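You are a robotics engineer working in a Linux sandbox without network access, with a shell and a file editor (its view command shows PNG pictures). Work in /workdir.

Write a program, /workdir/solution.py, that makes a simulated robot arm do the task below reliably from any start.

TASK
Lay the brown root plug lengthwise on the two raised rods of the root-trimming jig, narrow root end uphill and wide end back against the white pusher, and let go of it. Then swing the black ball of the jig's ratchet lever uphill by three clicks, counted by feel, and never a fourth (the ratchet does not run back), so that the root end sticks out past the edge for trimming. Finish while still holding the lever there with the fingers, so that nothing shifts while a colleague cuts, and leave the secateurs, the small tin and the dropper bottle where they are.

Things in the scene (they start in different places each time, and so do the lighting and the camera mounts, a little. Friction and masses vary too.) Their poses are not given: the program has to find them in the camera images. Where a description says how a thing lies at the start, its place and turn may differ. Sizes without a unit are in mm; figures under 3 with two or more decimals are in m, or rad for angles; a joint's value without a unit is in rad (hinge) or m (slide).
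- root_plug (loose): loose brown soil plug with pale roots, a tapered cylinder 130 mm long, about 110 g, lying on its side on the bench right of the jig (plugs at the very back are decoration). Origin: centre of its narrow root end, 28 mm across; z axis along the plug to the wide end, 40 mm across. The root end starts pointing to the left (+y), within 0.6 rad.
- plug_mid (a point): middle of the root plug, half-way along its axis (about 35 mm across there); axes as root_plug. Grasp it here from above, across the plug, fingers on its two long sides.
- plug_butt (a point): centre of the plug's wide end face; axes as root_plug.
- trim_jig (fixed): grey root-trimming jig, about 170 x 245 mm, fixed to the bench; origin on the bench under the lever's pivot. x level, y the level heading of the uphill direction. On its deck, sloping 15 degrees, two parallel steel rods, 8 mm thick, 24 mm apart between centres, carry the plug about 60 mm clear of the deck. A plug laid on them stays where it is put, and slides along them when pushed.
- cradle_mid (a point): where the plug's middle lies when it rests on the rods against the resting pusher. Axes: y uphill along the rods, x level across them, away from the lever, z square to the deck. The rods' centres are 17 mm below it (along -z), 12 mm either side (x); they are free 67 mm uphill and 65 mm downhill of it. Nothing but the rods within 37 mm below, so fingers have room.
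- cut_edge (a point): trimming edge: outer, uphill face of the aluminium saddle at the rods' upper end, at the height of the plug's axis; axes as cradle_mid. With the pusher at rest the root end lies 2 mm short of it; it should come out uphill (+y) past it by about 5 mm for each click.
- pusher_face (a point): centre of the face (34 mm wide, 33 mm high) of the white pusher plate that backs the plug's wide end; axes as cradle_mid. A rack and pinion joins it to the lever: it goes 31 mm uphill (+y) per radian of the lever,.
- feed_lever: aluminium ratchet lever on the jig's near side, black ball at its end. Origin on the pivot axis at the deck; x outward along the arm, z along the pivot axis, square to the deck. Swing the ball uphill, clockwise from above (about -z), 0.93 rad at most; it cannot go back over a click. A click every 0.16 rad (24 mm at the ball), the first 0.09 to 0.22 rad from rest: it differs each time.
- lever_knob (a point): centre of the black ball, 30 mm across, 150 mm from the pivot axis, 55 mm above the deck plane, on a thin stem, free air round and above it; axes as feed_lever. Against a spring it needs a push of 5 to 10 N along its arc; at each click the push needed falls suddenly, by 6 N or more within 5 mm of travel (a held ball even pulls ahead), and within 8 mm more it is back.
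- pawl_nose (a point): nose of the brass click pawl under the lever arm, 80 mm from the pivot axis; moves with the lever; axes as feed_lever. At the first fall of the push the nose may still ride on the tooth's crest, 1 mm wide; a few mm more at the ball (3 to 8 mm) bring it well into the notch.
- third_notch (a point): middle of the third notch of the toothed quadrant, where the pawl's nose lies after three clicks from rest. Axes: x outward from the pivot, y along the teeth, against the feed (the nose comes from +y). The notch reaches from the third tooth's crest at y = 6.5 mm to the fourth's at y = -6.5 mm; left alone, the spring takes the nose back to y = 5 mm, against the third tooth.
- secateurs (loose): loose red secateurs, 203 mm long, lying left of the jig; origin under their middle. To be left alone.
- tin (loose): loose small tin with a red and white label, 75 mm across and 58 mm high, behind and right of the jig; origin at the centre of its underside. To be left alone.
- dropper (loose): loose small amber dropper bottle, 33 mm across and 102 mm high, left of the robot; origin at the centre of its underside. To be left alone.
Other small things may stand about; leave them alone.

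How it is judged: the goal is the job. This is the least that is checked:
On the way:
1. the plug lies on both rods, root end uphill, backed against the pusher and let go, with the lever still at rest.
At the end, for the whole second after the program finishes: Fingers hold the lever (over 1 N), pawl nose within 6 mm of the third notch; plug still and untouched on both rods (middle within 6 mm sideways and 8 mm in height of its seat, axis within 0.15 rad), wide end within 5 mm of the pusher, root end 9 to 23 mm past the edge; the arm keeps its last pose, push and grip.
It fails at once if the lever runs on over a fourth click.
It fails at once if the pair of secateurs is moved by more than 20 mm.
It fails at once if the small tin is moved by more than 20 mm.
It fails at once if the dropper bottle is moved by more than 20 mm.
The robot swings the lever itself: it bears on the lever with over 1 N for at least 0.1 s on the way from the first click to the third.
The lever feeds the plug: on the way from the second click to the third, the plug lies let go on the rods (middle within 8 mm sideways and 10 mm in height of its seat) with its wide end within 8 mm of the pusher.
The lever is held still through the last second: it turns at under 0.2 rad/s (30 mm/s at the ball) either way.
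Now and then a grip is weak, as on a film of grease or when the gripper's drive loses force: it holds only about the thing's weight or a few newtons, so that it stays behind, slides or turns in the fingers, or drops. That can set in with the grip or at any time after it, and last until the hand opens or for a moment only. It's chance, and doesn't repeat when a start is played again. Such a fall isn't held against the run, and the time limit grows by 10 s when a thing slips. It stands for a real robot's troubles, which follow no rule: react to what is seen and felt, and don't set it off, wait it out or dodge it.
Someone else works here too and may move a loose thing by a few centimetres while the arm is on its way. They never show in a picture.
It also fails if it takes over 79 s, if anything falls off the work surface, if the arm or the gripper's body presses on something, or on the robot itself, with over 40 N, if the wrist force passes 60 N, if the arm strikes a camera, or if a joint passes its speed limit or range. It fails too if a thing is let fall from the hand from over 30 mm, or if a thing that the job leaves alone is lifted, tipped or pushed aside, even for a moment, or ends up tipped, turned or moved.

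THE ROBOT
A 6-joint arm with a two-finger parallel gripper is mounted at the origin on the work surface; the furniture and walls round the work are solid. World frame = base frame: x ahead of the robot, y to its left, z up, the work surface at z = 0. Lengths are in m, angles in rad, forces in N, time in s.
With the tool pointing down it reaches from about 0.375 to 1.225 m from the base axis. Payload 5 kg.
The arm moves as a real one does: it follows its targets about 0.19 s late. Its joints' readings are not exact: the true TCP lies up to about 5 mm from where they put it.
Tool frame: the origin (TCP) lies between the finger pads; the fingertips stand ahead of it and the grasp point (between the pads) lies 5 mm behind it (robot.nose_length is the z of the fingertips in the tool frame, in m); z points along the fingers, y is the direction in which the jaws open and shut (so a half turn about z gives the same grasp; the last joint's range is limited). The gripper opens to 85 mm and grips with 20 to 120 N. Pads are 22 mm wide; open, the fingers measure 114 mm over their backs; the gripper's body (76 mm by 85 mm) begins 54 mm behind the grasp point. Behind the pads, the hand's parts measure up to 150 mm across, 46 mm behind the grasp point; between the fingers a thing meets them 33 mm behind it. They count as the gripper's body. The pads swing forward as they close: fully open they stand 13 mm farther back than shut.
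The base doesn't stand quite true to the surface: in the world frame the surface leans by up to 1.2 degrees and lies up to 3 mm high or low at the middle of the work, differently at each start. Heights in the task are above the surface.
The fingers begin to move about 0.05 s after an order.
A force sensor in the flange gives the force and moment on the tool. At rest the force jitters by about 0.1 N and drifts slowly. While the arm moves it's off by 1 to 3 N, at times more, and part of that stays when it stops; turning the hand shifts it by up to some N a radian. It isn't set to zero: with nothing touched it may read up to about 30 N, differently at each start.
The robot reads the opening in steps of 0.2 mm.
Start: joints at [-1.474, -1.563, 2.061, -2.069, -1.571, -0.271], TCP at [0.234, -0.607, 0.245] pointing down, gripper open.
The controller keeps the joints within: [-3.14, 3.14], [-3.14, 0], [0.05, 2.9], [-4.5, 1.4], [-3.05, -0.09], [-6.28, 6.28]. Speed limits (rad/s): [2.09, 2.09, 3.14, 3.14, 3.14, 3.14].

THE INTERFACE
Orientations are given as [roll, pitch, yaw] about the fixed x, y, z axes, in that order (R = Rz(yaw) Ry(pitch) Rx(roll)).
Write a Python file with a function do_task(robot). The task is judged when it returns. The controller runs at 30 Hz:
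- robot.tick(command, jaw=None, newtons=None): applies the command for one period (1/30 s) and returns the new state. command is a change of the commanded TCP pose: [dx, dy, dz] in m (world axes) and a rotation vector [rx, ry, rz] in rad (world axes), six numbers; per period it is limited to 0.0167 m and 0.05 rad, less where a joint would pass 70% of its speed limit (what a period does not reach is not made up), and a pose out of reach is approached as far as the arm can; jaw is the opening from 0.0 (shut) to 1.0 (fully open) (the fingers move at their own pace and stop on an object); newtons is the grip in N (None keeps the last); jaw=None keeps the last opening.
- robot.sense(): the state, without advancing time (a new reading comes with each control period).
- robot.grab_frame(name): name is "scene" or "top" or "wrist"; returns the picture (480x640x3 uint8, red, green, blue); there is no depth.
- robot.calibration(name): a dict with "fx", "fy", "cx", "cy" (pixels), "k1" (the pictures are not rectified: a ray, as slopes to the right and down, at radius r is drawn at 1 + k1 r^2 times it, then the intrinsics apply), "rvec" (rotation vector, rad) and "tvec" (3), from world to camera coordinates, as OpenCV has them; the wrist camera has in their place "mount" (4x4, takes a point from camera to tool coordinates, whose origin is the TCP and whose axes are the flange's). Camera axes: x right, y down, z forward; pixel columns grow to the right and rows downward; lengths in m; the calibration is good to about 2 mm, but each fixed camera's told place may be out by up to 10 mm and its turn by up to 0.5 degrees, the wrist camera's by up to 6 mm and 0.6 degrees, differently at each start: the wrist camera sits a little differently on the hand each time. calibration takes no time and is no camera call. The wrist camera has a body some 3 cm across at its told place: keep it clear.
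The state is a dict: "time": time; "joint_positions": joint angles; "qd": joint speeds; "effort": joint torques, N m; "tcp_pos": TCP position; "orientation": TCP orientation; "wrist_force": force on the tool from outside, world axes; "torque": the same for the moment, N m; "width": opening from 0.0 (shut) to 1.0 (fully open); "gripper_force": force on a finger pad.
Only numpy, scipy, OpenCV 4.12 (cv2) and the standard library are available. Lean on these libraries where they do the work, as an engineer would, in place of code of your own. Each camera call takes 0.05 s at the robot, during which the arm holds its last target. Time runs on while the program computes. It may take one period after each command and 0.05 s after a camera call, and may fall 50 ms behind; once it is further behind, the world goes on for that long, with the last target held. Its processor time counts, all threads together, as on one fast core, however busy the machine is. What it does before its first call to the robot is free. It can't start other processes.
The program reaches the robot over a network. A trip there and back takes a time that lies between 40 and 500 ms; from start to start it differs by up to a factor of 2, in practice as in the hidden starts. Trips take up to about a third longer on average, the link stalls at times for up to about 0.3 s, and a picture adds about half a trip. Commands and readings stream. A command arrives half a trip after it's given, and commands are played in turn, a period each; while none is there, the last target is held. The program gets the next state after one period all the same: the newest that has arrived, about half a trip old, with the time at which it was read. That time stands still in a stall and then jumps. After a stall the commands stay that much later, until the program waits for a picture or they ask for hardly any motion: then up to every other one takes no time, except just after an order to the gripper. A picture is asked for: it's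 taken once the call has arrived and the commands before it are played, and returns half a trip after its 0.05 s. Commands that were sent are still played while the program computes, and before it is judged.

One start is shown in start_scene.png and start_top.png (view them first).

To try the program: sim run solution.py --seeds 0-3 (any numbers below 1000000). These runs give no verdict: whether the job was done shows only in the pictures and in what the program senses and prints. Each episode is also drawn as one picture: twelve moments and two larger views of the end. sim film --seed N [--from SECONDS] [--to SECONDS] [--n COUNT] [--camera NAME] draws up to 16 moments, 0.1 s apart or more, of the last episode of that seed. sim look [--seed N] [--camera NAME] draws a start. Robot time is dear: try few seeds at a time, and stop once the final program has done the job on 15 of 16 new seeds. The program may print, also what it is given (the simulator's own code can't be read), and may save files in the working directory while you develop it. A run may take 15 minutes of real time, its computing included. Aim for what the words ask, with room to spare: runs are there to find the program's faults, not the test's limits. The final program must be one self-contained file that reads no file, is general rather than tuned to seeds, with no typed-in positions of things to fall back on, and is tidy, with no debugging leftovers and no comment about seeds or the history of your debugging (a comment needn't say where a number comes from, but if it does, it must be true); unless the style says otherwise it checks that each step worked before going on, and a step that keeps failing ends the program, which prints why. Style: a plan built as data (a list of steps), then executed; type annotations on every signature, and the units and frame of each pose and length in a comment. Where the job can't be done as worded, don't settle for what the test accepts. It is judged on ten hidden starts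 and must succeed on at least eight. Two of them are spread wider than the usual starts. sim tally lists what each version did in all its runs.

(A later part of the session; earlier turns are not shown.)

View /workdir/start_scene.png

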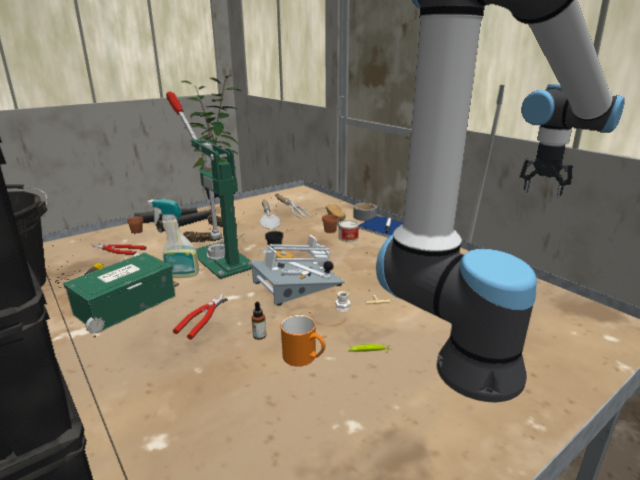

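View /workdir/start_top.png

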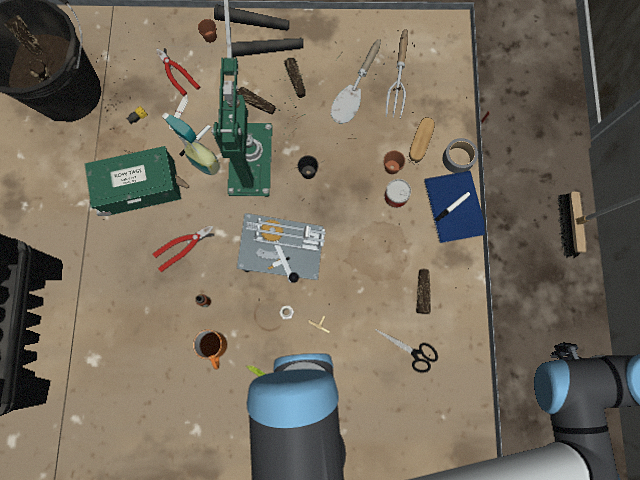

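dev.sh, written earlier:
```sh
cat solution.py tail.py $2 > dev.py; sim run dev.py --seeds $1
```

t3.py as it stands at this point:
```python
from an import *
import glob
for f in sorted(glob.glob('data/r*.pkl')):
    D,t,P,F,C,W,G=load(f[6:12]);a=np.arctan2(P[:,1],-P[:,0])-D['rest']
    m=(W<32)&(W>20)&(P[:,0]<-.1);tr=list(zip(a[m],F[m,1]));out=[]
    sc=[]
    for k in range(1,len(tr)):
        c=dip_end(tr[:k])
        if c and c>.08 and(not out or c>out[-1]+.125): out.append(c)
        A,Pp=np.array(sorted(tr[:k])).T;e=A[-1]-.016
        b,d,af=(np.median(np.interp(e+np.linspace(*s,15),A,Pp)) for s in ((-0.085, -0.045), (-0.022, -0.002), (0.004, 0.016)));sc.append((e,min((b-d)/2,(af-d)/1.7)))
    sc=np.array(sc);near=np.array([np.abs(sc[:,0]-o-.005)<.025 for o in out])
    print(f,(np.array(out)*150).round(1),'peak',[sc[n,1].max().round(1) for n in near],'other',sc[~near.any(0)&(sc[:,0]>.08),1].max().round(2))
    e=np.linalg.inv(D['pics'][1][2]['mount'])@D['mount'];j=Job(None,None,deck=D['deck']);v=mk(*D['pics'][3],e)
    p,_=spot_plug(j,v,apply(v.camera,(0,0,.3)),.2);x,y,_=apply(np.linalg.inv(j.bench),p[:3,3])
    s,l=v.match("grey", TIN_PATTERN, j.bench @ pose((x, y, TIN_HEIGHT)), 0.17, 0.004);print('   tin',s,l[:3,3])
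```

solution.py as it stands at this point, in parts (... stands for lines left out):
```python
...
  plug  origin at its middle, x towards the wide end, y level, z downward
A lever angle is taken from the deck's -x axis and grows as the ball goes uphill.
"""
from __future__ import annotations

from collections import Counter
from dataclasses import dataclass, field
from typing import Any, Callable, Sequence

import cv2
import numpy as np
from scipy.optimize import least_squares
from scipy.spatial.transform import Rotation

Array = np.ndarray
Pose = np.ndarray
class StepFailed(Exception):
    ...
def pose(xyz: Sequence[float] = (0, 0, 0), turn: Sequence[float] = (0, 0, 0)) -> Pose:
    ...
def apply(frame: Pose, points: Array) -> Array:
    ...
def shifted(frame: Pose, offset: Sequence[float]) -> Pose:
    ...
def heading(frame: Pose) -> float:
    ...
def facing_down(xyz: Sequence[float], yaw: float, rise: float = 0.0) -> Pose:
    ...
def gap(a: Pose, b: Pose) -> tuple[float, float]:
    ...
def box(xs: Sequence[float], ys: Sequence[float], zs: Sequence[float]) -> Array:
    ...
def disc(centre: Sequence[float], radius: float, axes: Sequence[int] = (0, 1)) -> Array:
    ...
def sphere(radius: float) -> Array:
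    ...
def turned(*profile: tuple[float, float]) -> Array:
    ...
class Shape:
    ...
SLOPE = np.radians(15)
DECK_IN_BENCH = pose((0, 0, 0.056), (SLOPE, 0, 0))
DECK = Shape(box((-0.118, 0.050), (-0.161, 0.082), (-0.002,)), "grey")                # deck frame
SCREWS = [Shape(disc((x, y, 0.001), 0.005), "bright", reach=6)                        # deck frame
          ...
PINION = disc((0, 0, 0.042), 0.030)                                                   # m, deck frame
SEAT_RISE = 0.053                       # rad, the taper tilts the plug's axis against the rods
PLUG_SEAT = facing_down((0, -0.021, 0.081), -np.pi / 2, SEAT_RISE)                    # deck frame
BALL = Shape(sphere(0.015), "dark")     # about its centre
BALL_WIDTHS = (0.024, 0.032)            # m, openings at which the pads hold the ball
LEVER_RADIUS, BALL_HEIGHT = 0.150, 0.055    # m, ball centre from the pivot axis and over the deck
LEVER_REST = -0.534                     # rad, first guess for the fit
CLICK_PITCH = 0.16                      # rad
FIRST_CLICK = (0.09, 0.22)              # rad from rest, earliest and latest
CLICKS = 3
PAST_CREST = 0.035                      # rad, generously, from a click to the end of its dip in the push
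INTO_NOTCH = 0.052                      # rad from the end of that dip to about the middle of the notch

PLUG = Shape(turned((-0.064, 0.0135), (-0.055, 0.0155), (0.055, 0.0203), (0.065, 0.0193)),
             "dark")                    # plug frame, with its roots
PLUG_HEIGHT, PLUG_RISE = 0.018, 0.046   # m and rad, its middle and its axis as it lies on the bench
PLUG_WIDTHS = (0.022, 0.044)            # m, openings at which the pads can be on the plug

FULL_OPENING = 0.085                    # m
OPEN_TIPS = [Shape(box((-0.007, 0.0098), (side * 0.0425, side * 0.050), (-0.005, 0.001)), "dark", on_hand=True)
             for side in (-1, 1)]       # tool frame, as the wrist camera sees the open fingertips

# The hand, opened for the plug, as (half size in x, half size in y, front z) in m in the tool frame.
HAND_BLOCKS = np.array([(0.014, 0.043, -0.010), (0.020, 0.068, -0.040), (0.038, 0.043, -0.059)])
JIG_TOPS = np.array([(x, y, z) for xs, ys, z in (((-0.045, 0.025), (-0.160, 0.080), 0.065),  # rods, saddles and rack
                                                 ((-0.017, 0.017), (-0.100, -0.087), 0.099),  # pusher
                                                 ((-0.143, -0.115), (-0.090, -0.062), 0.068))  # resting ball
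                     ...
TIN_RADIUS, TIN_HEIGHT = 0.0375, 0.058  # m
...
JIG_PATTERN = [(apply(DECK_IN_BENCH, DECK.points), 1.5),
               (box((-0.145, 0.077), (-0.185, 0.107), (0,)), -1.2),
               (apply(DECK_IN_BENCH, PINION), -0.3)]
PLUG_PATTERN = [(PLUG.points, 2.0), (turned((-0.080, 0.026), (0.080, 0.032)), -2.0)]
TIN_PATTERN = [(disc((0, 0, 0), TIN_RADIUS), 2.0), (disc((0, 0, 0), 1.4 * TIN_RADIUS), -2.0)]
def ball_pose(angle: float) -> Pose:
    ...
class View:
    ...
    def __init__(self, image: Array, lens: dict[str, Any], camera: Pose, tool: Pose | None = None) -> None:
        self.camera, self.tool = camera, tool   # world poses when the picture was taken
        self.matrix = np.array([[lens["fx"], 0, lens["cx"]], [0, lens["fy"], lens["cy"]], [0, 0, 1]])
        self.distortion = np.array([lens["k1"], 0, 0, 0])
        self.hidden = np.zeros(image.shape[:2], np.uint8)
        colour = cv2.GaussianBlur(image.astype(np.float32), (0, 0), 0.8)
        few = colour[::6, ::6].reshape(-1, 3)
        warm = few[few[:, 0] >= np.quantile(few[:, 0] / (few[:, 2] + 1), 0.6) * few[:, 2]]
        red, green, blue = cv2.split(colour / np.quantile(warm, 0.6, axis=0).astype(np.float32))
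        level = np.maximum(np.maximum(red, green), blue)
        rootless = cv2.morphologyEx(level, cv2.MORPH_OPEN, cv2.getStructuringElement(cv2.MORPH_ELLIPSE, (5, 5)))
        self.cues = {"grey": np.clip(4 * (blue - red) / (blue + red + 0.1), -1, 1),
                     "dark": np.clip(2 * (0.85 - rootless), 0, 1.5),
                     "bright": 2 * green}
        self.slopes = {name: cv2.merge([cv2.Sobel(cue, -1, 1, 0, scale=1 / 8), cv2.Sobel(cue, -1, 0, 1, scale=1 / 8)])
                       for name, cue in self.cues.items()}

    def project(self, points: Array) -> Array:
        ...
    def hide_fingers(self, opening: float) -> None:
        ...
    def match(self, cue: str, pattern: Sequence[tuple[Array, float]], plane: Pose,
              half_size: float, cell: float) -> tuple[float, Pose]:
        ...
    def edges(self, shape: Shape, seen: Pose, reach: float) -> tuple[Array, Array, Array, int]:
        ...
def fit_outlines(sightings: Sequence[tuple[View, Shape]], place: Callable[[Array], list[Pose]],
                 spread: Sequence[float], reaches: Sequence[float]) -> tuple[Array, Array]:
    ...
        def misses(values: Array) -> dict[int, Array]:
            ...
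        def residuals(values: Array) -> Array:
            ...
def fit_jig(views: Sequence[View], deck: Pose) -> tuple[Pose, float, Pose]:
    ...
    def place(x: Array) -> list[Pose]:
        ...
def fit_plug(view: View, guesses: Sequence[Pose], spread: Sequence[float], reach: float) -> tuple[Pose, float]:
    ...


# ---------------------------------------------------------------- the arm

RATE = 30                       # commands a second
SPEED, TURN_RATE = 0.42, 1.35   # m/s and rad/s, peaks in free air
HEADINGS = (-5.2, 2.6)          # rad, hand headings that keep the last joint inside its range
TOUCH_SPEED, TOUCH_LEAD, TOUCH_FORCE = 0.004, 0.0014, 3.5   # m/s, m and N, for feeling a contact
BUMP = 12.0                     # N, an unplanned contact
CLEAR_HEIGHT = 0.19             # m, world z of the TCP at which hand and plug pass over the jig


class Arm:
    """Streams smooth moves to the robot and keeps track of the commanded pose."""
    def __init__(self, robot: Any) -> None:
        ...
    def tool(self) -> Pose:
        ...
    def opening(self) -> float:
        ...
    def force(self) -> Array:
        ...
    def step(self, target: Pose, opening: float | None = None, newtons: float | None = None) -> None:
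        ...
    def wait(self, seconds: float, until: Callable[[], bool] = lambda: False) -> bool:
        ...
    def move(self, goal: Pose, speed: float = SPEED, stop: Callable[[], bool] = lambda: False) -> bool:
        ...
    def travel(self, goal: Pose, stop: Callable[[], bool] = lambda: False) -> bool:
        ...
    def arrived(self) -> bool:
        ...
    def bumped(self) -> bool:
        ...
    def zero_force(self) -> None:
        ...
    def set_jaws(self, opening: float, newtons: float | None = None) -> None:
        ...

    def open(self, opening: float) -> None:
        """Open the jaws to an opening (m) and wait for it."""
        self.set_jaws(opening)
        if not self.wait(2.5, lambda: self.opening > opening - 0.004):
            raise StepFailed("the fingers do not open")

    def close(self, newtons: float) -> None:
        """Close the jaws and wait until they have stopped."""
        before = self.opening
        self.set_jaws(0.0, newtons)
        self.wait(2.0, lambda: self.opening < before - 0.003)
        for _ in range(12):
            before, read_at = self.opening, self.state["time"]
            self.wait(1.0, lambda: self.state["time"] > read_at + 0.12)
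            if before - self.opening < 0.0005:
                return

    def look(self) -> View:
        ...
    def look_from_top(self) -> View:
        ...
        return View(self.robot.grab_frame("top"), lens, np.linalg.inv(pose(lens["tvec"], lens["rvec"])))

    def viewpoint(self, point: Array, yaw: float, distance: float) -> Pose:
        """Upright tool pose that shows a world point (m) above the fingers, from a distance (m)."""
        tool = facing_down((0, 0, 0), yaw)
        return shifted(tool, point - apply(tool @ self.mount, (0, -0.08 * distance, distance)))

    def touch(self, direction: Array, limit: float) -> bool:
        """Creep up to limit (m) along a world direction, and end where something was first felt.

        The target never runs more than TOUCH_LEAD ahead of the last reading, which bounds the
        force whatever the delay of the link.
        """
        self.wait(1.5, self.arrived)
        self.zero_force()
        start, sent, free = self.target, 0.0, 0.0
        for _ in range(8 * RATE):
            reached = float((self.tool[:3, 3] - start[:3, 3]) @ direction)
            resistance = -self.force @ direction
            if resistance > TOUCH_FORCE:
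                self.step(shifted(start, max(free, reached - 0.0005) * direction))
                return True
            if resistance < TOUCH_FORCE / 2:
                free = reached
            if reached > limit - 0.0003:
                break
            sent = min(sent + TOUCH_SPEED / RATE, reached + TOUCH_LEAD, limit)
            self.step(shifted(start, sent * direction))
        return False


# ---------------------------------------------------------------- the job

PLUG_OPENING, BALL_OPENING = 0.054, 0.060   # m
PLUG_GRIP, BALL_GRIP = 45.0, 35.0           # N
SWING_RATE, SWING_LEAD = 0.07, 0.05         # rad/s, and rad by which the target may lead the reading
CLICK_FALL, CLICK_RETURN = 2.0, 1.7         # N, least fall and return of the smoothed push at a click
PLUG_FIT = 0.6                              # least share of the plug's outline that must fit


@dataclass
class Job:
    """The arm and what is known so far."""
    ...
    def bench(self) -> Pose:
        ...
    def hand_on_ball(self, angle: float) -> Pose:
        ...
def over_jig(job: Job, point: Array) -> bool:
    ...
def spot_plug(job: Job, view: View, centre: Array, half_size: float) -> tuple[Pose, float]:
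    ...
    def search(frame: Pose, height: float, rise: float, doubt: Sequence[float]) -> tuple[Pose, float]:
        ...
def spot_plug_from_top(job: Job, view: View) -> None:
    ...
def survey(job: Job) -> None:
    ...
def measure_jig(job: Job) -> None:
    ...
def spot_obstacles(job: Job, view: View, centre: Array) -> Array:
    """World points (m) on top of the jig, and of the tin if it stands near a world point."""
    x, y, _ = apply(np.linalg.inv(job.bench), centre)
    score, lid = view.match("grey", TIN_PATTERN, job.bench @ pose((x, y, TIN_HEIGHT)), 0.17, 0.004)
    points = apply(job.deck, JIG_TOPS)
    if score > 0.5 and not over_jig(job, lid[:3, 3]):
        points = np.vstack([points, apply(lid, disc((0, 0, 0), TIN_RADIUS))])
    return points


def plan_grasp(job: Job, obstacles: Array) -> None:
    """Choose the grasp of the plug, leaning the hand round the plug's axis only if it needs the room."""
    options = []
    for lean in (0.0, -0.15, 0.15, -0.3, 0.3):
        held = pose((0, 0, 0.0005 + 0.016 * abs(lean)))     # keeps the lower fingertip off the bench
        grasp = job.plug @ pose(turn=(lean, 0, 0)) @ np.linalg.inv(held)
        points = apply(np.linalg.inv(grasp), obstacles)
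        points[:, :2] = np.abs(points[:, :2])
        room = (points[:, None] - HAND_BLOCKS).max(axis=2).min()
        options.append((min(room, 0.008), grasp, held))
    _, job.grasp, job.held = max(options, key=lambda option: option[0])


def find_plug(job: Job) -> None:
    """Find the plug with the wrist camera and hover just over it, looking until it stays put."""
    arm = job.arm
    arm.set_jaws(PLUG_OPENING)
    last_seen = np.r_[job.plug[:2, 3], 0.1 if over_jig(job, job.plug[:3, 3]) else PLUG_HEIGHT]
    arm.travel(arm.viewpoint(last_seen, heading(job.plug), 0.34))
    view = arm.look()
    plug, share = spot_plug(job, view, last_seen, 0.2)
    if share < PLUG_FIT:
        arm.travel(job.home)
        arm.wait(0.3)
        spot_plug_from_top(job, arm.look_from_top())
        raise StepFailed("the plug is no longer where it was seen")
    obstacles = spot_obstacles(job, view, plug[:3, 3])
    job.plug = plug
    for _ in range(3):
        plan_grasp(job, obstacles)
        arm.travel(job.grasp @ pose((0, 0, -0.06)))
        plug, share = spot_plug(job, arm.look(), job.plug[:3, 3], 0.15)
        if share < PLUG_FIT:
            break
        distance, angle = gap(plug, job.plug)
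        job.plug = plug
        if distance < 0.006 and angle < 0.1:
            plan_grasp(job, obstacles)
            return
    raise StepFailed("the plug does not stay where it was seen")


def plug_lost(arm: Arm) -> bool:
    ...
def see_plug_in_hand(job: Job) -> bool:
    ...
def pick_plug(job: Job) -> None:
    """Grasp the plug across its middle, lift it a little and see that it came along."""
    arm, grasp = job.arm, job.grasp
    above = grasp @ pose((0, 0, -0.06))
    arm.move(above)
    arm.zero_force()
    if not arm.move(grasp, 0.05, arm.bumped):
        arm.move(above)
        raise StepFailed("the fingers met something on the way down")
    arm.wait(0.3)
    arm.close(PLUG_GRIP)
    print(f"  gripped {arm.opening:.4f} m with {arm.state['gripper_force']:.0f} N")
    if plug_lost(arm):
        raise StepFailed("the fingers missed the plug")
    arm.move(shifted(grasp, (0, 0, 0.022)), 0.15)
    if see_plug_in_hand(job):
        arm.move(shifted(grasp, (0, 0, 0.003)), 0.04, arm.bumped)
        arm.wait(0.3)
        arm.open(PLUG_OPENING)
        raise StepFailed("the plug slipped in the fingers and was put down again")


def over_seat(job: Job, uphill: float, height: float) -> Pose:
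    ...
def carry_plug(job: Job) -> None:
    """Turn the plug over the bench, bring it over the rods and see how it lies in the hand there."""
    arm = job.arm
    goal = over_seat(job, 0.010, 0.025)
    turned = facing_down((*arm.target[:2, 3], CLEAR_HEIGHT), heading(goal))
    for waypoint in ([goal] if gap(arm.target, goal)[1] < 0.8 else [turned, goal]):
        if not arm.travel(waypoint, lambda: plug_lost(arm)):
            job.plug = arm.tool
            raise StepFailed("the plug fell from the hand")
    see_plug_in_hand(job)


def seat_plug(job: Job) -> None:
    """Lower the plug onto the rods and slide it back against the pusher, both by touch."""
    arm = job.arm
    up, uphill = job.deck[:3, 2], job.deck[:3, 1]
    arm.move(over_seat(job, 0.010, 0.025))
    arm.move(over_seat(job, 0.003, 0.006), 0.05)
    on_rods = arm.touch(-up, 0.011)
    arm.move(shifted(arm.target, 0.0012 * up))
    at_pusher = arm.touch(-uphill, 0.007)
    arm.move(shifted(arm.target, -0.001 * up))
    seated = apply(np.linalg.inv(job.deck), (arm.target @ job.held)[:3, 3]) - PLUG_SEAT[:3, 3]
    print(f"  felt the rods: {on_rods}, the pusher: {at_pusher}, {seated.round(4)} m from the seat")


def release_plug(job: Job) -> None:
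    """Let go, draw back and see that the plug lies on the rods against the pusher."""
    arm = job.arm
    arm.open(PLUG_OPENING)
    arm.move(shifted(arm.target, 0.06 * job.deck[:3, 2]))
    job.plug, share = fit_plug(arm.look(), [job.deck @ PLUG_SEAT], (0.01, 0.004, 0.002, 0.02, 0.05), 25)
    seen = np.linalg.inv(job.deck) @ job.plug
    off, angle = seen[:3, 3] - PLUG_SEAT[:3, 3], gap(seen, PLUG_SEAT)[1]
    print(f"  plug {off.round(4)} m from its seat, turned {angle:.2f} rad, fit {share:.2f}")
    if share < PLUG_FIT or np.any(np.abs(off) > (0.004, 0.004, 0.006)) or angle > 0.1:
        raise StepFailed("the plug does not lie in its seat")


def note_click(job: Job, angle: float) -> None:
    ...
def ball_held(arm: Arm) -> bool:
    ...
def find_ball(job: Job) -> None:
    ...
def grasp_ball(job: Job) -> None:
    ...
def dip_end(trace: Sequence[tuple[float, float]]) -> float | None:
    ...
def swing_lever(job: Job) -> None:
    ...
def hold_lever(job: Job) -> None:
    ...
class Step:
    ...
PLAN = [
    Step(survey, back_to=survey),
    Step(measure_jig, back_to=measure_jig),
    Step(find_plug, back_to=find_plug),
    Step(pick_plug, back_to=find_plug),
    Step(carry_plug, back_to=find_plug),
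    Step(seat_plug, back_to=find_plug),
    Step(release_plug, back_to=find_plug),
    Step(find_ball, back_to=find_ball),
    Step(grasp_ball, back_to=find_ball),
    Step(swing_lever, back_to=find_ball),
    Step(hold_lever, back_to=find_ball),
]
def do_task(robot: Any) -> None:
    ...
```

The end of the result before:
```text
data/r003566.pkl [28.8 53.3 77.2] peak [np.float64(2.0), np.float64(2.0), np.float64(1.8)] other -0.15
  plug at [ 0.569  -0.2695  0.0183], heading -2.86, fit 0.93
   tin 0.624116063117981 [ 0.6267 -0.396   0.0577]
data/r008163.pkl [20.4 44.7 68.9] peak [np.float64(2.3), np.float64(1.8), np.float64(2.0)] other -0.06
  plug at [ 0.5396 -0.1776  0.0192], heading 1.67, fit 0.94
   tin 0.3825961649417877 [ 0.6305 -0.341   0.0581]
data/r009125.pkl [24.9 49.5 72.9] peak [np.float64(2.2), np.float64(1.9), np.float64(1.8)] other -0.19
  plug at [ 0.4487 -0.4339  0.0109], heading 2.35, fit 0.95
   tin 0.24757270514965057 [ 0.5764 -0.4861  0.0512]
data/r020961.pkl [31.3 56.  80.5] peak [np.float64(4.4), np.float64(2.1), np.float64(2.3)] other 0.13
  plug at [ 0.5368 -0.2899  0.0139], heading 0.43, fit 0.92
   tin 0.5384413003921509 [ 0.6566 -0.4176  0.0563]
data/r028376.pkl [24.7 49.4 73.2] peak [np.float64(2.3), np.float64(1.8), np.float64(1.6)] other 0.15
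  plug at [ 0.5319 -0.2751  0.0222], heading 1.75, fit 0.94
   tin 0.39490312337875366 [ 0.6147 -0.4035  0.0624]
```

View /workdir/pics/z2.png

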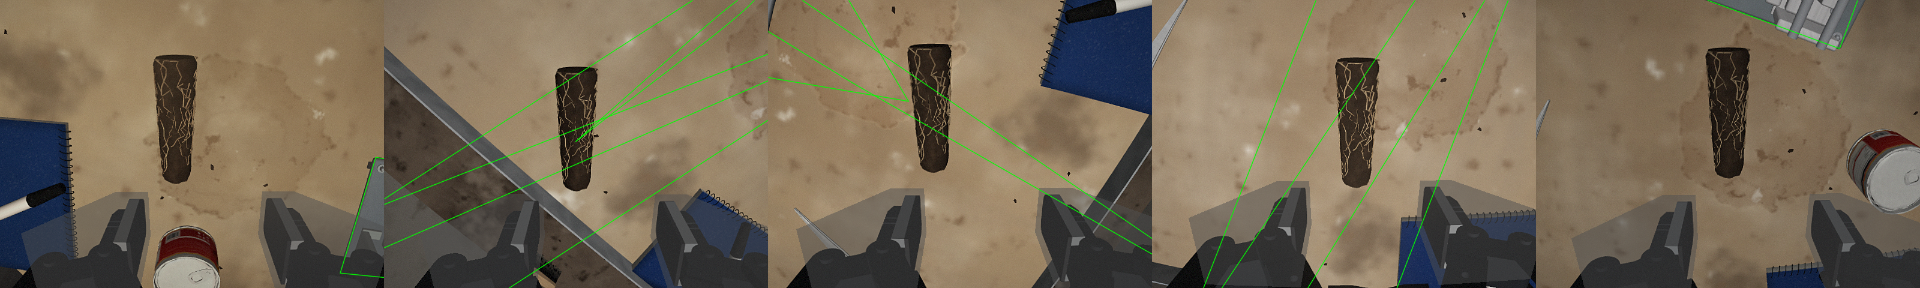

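```bash
cd /workdir; python3 - <<'E'
exec(open('ed.py').read())
rep("CLICK_FALL, CLICK_RETURN = 2.0, 1.7","CLICK_FALL, CLICK_RETURN = 1.7, 1.4")
rep("INTO_NOTCH = 0.052 ","INTO_NOTCH = 0.060 ")
rep('''        self.cues = {"grey": np.clip(4 * (blue - red) / (blue + red + 0.1), -1, 1),
''','''        grey = np.clip(4 * (blue - red) / (blue + red + 0.1), -1, 1)
        self.cues = {"grey": grey,
                     "pale": np.clip(2 * grey, 0, 1) * (red > 0.6),
''')
rep('view.match("grey", TIN_PATTERN','view.match("pale", TIN_PATTERN')
rep("    _, job.grasp, job.held = max(options, key=lambda option: option[0])\n","    _, job.grasp, job.held = max(options, key=lambda option: option[0])\n")
save()
E
sed -i 's/v.match("grey"/v.match("pale"/' t3.py; python3 t3.py | grep tin
cat > inj.py <<'E'
# dev only: drop the plug DROP ticks into the carry, and break off the swing at BREAK rad
_st=dict(n=None,done=False,broke=False)
_tick=Rec.tick
def tick(s,c,j=None,n=None):
    if _st['n'] is not None and not _st['done']:
        _st['n']+=1
        if _st['n']==DROP: j=0.55
        if _st['n']==DROP+7: j=0.0;_st['done']=True
    return _tick(s,c,j,n)
Rec.tick=tick
_c=carry_plug
def carry(job):
    if _st['n'] is None: _st['n']=0
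    _c(job)
PLAN[4]=Step(carry,PLAN[4].back_to)
_bh=ball_held
def ball_held(arm):
    j=_jobs[0]
    if not _st['broke'] and j.lever-j.rest>BREAK: _st['broke']=True;return False
    return _bh(arm)
_pg=plan_grasp
def plan_grasp(job,o):
    _pg(job,o);print('  lean',round((job.held[2,3]-.0005)/.016,2),len(o))
E
t(){ (echo "DROP=$2;BREAK=$3"; cat inj.py) > x2.py; sh dev.sh $1 x2.py; }; t 9 45 0.27; t 12 95 0.40; t 7 125 0.52
```

```text
   tin 0.3896881639957428 [ 0.728  -0.2091  0.0567]
   tin 0.3894045352935791 [ 0.5985 -0.0733  0.0609]
   tin 0.14435777068138123 [ 0.5035 -0.4829  0.0505]
   tin 0.14786171913146973 [ 0.4069 -0.375   0.0499]
   tin 0.12082910537719727 [ 0.5884 -0.2791  0.0621]
seed 9: stopped at 20.27 s: the force at the wrist passed 60 N (20.27 s, 1.72 s of it while the program computed)
  peaks (forces smoothed over 0.04 s; joint_speed as a share of its limit): {'wrist_N': 60.27, 'joint_speed': 0.43}; upsets: ['root_plug was moved 22 mm at 7.5 s']
  printed:
      0.0 s  survey
      jig at [0.65  0.065], heading 0.10, match 0.49
      plug at [ 0.635  -0.2132  0.0179], heading -1.66, fit 0.99
      0.0 s  measure_jig
      outline on edges: deck [0.89 0.87], ball [0.92 0.97]
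      pivot at [0.6431 0.0632 0.055 ], lever at -0.536, camera off by [-0.0027 -0.0024  0.0031]
      5.2 s  find_plug
      plug at [ 0.6293 -0.2159  0.0181], heading -1.66, fit 0.94
      lean 0.0 489
      plug at [ 0.6098 -0.2271  0.0185], heading -1.66, fit 0.87
      lean 0.0 489
      plug at [ 0.6098 -0.2273  0.0183], heading -1.66, fit 0.88
      lean 0.0 489
      9.5 s  pick_plug
      gripped 0.0354 m with 44 N
      plug moved 0.0002 m and 0.02 rad in the hand, fit 0.75
     13.5 s  carry
      failed: the plug fell from the hand
     15.2 s  find_plug
      plug at [ 0.6477 -0.0122  0.1441], heading -1.54, fit 0.87
      lean 0.0 441
      plug at [ 0.6479 -0.0125  0.1441], heading -1.55, fit 0.85
      lean 0.0 441
     18.2 s  pick_plug
seed 9 drawn, picture: /workdir/pics/film_10_9.png
1 run
seed 12: stopped at 21.61 s: the force at the wrist passed 60 N (21.61 s, 0.97 s of it while the program computed)
  peaks (forces smoothed over 0.04 s; joint_speed as a share of its limit): {'wrist_N': 60.86, 'joint_speed': 0.51}
  printed:
      0.0 s  survey
      jig at [0.615 0.145], heading -0.21, match 0.46
      plug at [ 0.6192 -0.2407  0.018 ], heading 1.36, fit 0.99
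      0.0 s  measure_jig
      outline on edges: deck [0.89 0.84], ball [0.91 0.96]
      pivot at [0.6134 0.1362 0.0576], lever at -0.536, camera off by [-0.001  -0.0002  0.0054]
      5.3 s  find_plug
      plug at [ 0.6233 -0.2482  0.0227], heading 1.36, fit 0.94
      lean 0.15 489
      plug at [ 0.6237 -0.248   0.023 ], heading 1.36, fit 0.86
      lean 0.15 489
     10.3 s  pick_plug
      gripped 0.0356 m with 43 N
      plug moved 0.0004 m and 0.01 rad in the hand, fit 0.81
     14.2 s  carry
      failed: the plug fell from the hand
     17.5 s  find_plug
      plug at [ 0.6714 -0.2445  0.0245], heading -1.72, fit 0.85
      lean 0.3 489
      plug at [ 0.6712 -0.245   0.0242], heading -1.71, fit 0.80
      lean 0.3 489
     20.0 s  pick_plug
seed 12 drawn, picture: /workdir/pics/film_11_12.png
1 run
seed 7: stopped at 17.76 s: the force at the wrist passed 60 N (17.76 s, 0.78 s of it while the program computed)
  peaks (forces smoothed over 0.04 s; joint_speed as a share of its limit): {'wrist_N': 68.06, 'joint_speed': 0.43}
  printed:
      0.0 s  survey
      jig at [0.605 0.035], heading -0.10, match 0.48
      plug at [ 0.5136 -0.212   0.018 ], heading -2.60, fit 0.99
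      0.0 s  measure_jig
      outline on edges: deck [0.89 0.87], ball [0.91 0.97]
      pivot at [0.6044 0.0343 0.0596], lever at -0.537, camera off by [ 0.0015 -0.001   0.0025]
      5.2 s  find_plug
      plug at [ 0.5159 -0.2128  0.0159], heading -2.60, fit 0.93
      lean 0.0 441
      plug at [ 0.5153 -0.2129  0.0155], heading -2.61, fit 0.87
      lean 0.0 441
      8.7 s  pick_plug
      gripped 0.0354 m with 43 N
      plug moved 0.0043 m and 0.01 rad in the hand, fit 0.82
     12.9 s  carry
      plug moved 0.0010 m and 0.00 rad in the hand, fit 0.81
     16.7 s  seat_plug
seed 7 drawn, picture: /workdir/pics/film_12_7.png
1 run
```

```bash
cd /workdir; sim film --seed 9 --from 14.5 --to 20.3 --n 12 --camera wrist;sim film --seed 12 --from 16.5 --to 21.6 --n 12 --camera wrist;sim film --seed 7 --from 15.5 --to 17.8 --n 12 --camera wrist; python3 -c "
import cv2,numpy as np,glob,os
fs=sorted(glob.glob('pics/part_*'),key=os.path.getmtime)[-3:]
r=[np.vstack([cv2.imread(f),cv2.imread(g)[675:]]) for f,g in zip(fs,['pics/film_10_9.png','pics/film_11_12.png','pics/film_12_7.png'])]
for i,x in enumerate(r): cv2.imwrite('pics/z%d.png'%i,x)"
```

View /workdir/pics/z0.png

View /workdir/pics/z1.png

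View /workdir/pics/z2.png

```text
picture: /workdir/pics/part_4_9.png
picture: /workdir/pics/part_5_12.png
picture: /workdir/pics/part_6_7.png
```

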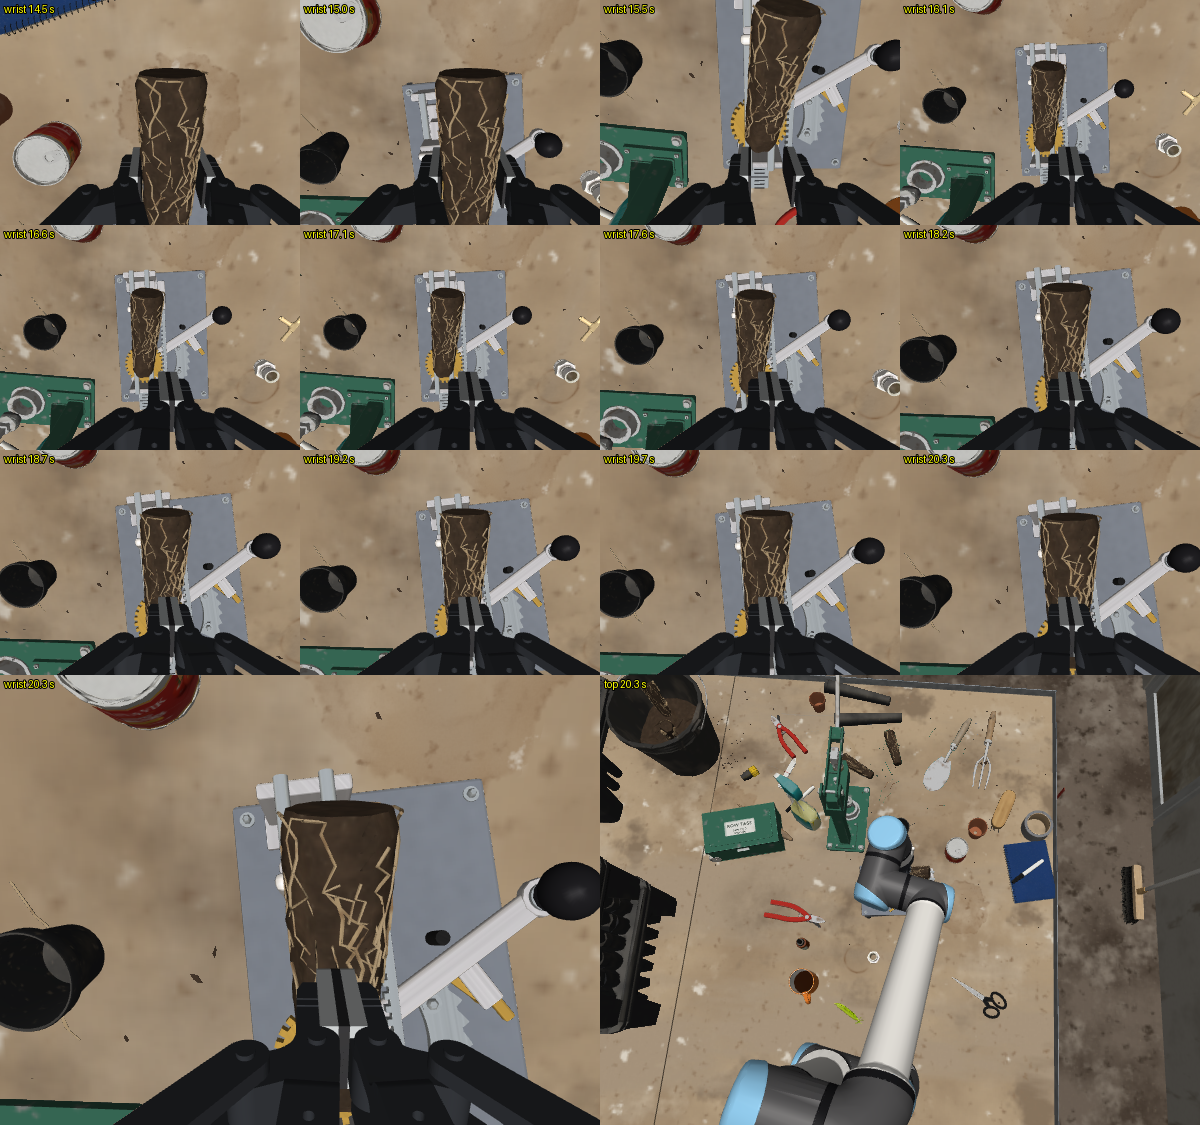

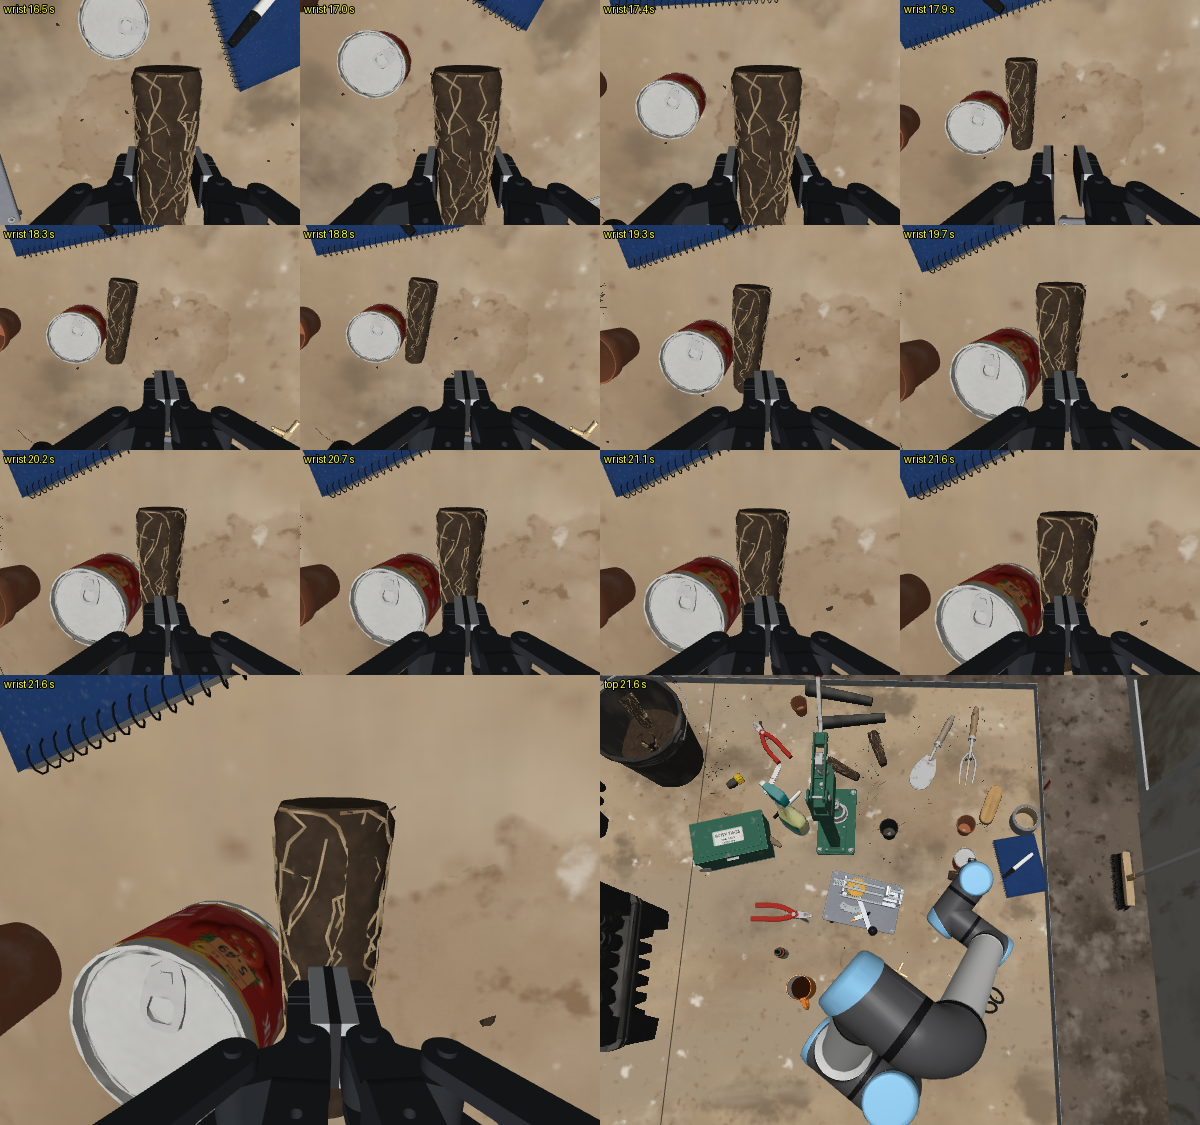

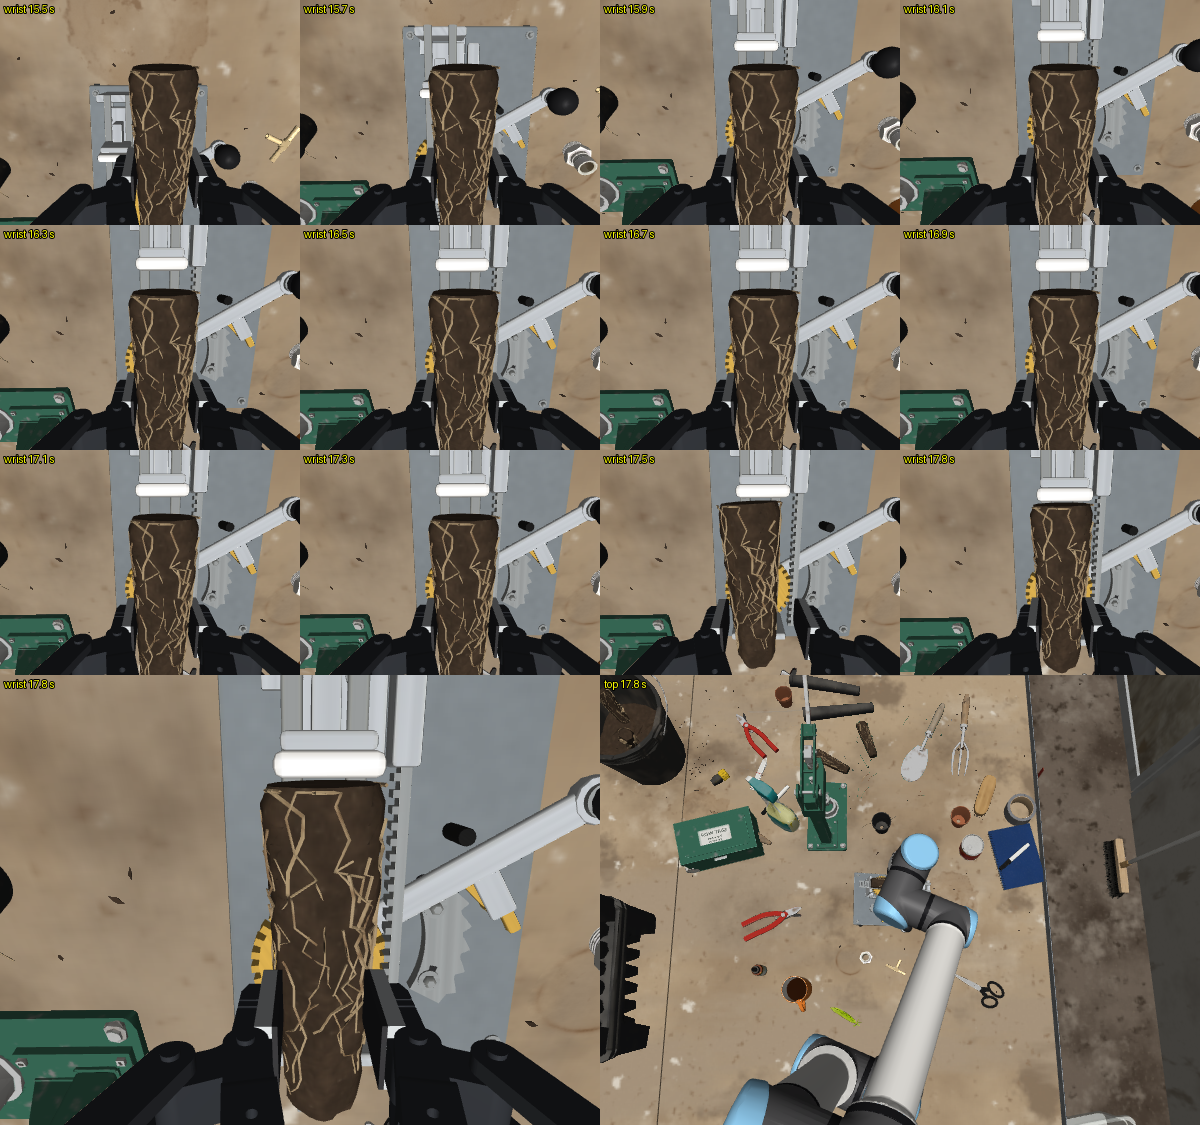

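```bash
cd /workdir; python3 - <<'E'
exec(open('ed.py').read())
rep("PLUG_WIDTHS = (0.022, 0.044) ","PLUG_WIDTHS = (0.029, 0.044) ")
rep("PLUG_GRIP, BALL_GRIP = 45.0, 35.0  ","PLUG_SHUT = 0.027                           # m, so that the fingers cannot wedge down on a slipped plug\nPLUG_GRIP, BALL_GRIP = 25.0, 35.0  ")
rep('''    def close(self, newtons: float) -> None:
        """Close the jaws and wait until they have stopped."""''','''    def close(self, newtons: float, opening: float = 0.0) -> None:
        """Close the jaws, no further than an opening (m), and wait until they have stopped."""''')
rep("self.set_jaws(0.0, newtons)","self.set_jaws(opening, newtons)")
rep("arm.close(PLUG_GRIP)","arm.close(PLUG_GRIP, PLUG_SHUT)")
rep('''    def touch(self, direction: Array, limit: float) -> bool:''','''    def touch(self, direction: Array, limit: float, lead: float, stop: Callable[[], bool]) -> bool:''')
rep("more than TOUCH_LEAD ahead","more than lead (m) ahead")
rep("for _ in range(8 * RATE):","for _ in range(12 * RATE):")
rep("if reached > limit - 0.0003:","if reached > limit - 0.0003 or stop():")
rep("sent = min(sent + TOUCH_SPEED / RATE, reached + TOUCH_LEAD, limit)","sent = min(sent + 3 * lead / RATE, reached + lead, limit)")
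rep("TOUCH_SPEED, TOUCH_LEAD, TOUCH_FORCE = 0.004, 0.0014, 3.5   # m/s, m and N, for feeling a contact","TOUCH_FORCE = 3.5               # N, a planned contact")
rep("""    arm.set_jaws(PLUG_OPENING)
    last_seen""","""    arm.open(PLUG_OPENING)
    last_seen""")
rep('''        """Open the jaws to an opening (m) and wait for it."""
        self.set_jaws(opening)
        if not self.wait(2.5, lambda: self.opening > opening - 0.004):''','''        """Set the jaws to an opening (m) and wait until they are at least that wide."""
        self.set_jaws(opening)
        if not self.wait(2.5, lambda: self.opening > opening - 0.004):''')
rep("""    _, job.grasp, job.held = max(options, key=lambda option: option[0])
""","""    room, job.grasp, job.held = max(options, key=lambda option: option[0])
    if room < -0.011:
        raise StepFailed("there is no room for the fingers beside the plug")
""")
rep("goal = over_seat(job, 0.010, 0.025)","goal = over_seat(job, 0.007, 0.025)")
between("    arm.move(over_seat(job, 0.010, 0.025))","    seated = ",'''    lost = partial(plug_lost, arm)
    arm.move(over_seat(job, 0.006, 0.025))
    on_rods = arm.touch(-up, 0.019, 0.0028, lost) or arm.touch(-up, 0.012, 0.0014, lost)
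    arm.move(shifted(arm.target, 0.0012 * up))
    at_pusher = arm.touch(-uphill, 0.011, 0.0016, lost)
    arm.move(shifted(arm.target, -0.001 * up))
''')
rep("lambda: plug_lost(arm)):","partial(plug_lost, arm)):")
rep("from typing","from functools import partial\nfrom typing")
rep('''"""Lower the plug onto the rods and slide it back against the pusher, both by touch."""''','''"""Lower the plug onto the rods and slide it back against the pusher, both by touch.

    A plug that slips here stays on the rods, so the picture after letting go decides.
    """''')
save()
s=open('inj.py').read()
s=s.replace("        if _st['n']==DROP: j=0.55\n        if _st['n']==DROP+7: j=0.0;_st['done']=True","        if j is not None: _st['done']=True\n        elif _st['n']==DROP: j=0.5\n        elif _st['n']==DROP+6: j=PLUG_SHUT/.085;_st['done']=True")
open('inj.py','w').write(s)
E
t(){ (echo "DROP=$2;BREAK=$3"; cat inj.py) > x2.py; sh dev.sh $1 x2.py; }; t 9 45 0.27; t 8 80 0.40; t 7 135 0.52
```

```text
seed 9: ran (54.1 s, 1.8 s of it while the program computed)
  peaks (forces smoothed over 0.04 s; joint_speed as a share of its limit): {'wrist_N': 12.82, 'joint_speed': 0.49}; upsets: ['root_plug was moved 22 mm at 7.6 s']
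  printed:
      0.0 s  survey
      jig at [0.65  0.065], heading 0.10, match 0.49
      plug at [ 0.635  -0.2132  0.0179], heading -1.66, fit 0.99
      0.0 s  measure_jig
      outline on edges: deck [0.89 0.87], ball [0.92 0.97]
      pivot at [0.6431 0.0632 0.055 ], lever at -0.536, camera off by [-0.0027 -0.0024  0.0031]
      5.2 s  find_plug
      plug at [ 0.6293 -0.2159  0.0181], heading -1.66, fit 0.94
      lean 0.0 489
      plug at [ 0.6098 -0.2271  0.0185], heading -1.66, fit 0.87
      lean 0.0 489
      plug at [ 0.6098 -0.2273  0.0183], heading -1.66, fit 0.88
      lean 0.0 489
      9.6 s  pick_plug
      gripped 0.0358 m with 24 N
      plug moved 0.0022 m and 0.02 rad in the hand, fit 0.74
     13.6 s  carry
      failed: the plug fell from the hand
     15.5 s  find_plug
      plug at [ 0.6474 -0.0168  0.1422], heading -1.56, fit 0.91
      lean 0.0 441
      plug at [ 0.6477 -0.0167  0.1429], heading -1.55, fit 0.87
      lean 0.0 441
     18.7 s  pick_plug
      gripped 0.0368 m with 25 N
      plug moved 0.0011 m and 0.01 rad in the hand, fit 0.71
     22.9 s  carry
      plug moved 0.0009 m and 0.02 rad in the hand, fit 0.75
     24.2 s  seat_plug
      felt the rods: True, the pusher: True, [-0.      0.      0.0013] m from the seat
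     31.5 s  release_plug
      plug [-0.0011  0.0027 -0.0025] m from its seat, turned 0.01 rad, fit 0.73
     32.8 s  find_ball
      ball at -0.007 rad from rest, fit 0.99
     36.2 s  grasp_ball
      gripped 0.0277 m with 34 N
     38.1 s  swing_lever
      click 1 at 0.153 rad from rest
      failed: the ball does not follow the fingers
     42.2 s  find_ball
      ball at 0.152 rad from rest, fit 0.99
      click 1 at 0.152 rad from rest
     44.0 s  grasp_ball
      gripped 0.0277 m with 34 N
     45.9 s  swing_lever
      click 2 at 0.314 rad from rest
      click 3 at 0.474 rad from rest
     51.8 s  hold_lever
      holding 0.530 rad from rest with 35 N
     52.6 s  done: the lever is held in its third notch
    log 031133
seed 9 drawn, picture: /workdir/pics/film_13_9.png
1 run
seed 8: ran (55.99 s, 1.71 s of it while the program computed)
  peaks (forces smoothed over 0.04 s; joint_speed as a share of its limit): {'wrist_N': 11.88, 'joint_speed': 0.49}; upsets: ['root_plug was moved 16 mm at 8.5 s']
  printed:
      0.0 s  survey
      jig at [0.62  0.135], heading 0.10, match 0.44
      plug at [ 0.5019 -0.3208  0.0179], heading -1.36, fit 0.98
      0.0 s  measure_jig
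      outline on edges: deck [0.89 0.85], ball [0.92 0.97]
      pivot at [0.618  0.1402 0.0558], lever at -0.537, camera off by [ 0.0018 -0.0027  0.002 ]
      5.7 s  find_plug
      plug at [ 0.5057 -0.3154  0.018 ], heading -1.36, fit 0.93
      lean 0.0 441
      plug at [ 0.5148 -0.3025  0.0184], heading -1.36, fit 0.86
      lean 0.0 441
      plug at [ 0.5146 -0.3025  0.0186], heading -1.36, fit 0.87
      lean 0.0 441
     10.5 s  pick_plug
      gripped 0.0358 m with 24 N
      plug moved 0.0005 m and 0.00 rad in the hand, fit 0.80
     14.4 s  carry
      failed: the plug has slipped out of the hand
     17.6 s  find_plug
      plug at [0.6241 0.1005 0.1269], heading -1.43, fit 0.89
      lean 0.0 441
      plug at [0.6239 0.1017 0.1272], heading -1.43, fit 0.80
      lean 0.0 441
     21.1 s  pick_plug
      gripped 0.0358 m with 24 N
      plug moved 0.0028 m and 0.01 rad in the hand, fit 0.76
     25.3 s  carry
      plug moved 0.0028 m and 0.00 rad in the hand, fit 0.79
     26.3 s  seat_plug
      felt the rods: True, the pusher: True, [ 0.     -0.0004  0.001 ] m from the seat
     33.6 s  release_plug
      plug [ 0.0004  0.0012 -0.0016] m from its seat, turned 0.00 rad, fit 0.84
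     35.0 s  find_ball
      ball at -0.007 rad from rest, fit 1.00
     38.4 s  grasp_ball
      gripped 0.0277 m with 34 N
     40.3 s  swing_lever
      click 1 at 0.138 rad from rest
      click 2 at 0.297 rad from rest
      failed: the ball does not follow the fingers
     46.4 s  find_ball
      ball at 0.298 rad from rest, fit 0.99
      click 2 at 0.298 rad from rest
     48.2 s  grasp_ball
      gripped 0.0277 m with 34 N
     50.1 s  swing_lever
      click 3 at 0.458 rad from rest
     53.7 s  hold_lever
      holding 0.514 rad from rest with 35 N
     54.5 s  done: the lever is held in its third notch
    log 030081
seed 8 drawn, picture: /workdir/pics/film_14_8.png
1 run
seed 7: ran (36.13 s, 0.73 s of it while the program computed)
  peaks (forces smoothed over 0.04 s; joint_speed as a share of its limit): {'wrist_N': 35.09, 'joint_speed': 0.5}
  printed:
      0.0 s  survey
      jig at [0.605 0.035], heading -0.10, match 0.48
      plug at [ 0.5136 -0.212   0.018 ], heading -2.60, fit 0.99
      0.0 s  measure_jig
      outline on edges: deck [0.89 0.87], ball [0.91 0.97]
      pivot at [0.6044 0.0342 0.0596], lever at -0.537, camera off by [ 0.0015 -0.0009  0.0025]
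      5.2 s  find_plug
      plug at [ 0.5158 -0.2128  0.0159], heading -2.61, fit 0.94
      lean 0.0 441
      plug at [ 0.5153 -0.213   0.0156], heading -2.61, fit 0.87
      lean 0.0 441
      8.7 s  pick_plug
      gripped 0.0358 m with 24 N
      plug moved 0.0005 m and 0.00 rad in the hand, fit 0.80
     12.9 s  carry
      plug moved 0.0003 m and 0.00 rad in the hand, fit 0.79
     16.7 s  seat_plug
      felt the rods: True, the pusher: True, [0.     0.0058 0.0212] m from the seat
     19.2 s  release_plug
      plug [-0.0003  0.0001 -0.0015] m from its seat, turned 0.01 rad, fit 0.82
     20.7 s  find_ball
      ball at -0.007 rad from rest, fit 0.99
     24.1 s  grasp_ball
      gripped 0.0277 m with 34 N
     26.0 s  swing_lever
      click 1 at 0.133 rad from rest
      click 2 at 0.294 rad from rest
      click 3 at 0.455 rad from rest
     33.8 s  hold_lever
      holding 0.512 rad from rest with 35 N
     34.6 s  done: the lever is held in its third notch
    log 026183
seed 7 drawn, picture: /workdir/pics/film_15_7.png
1 run
```

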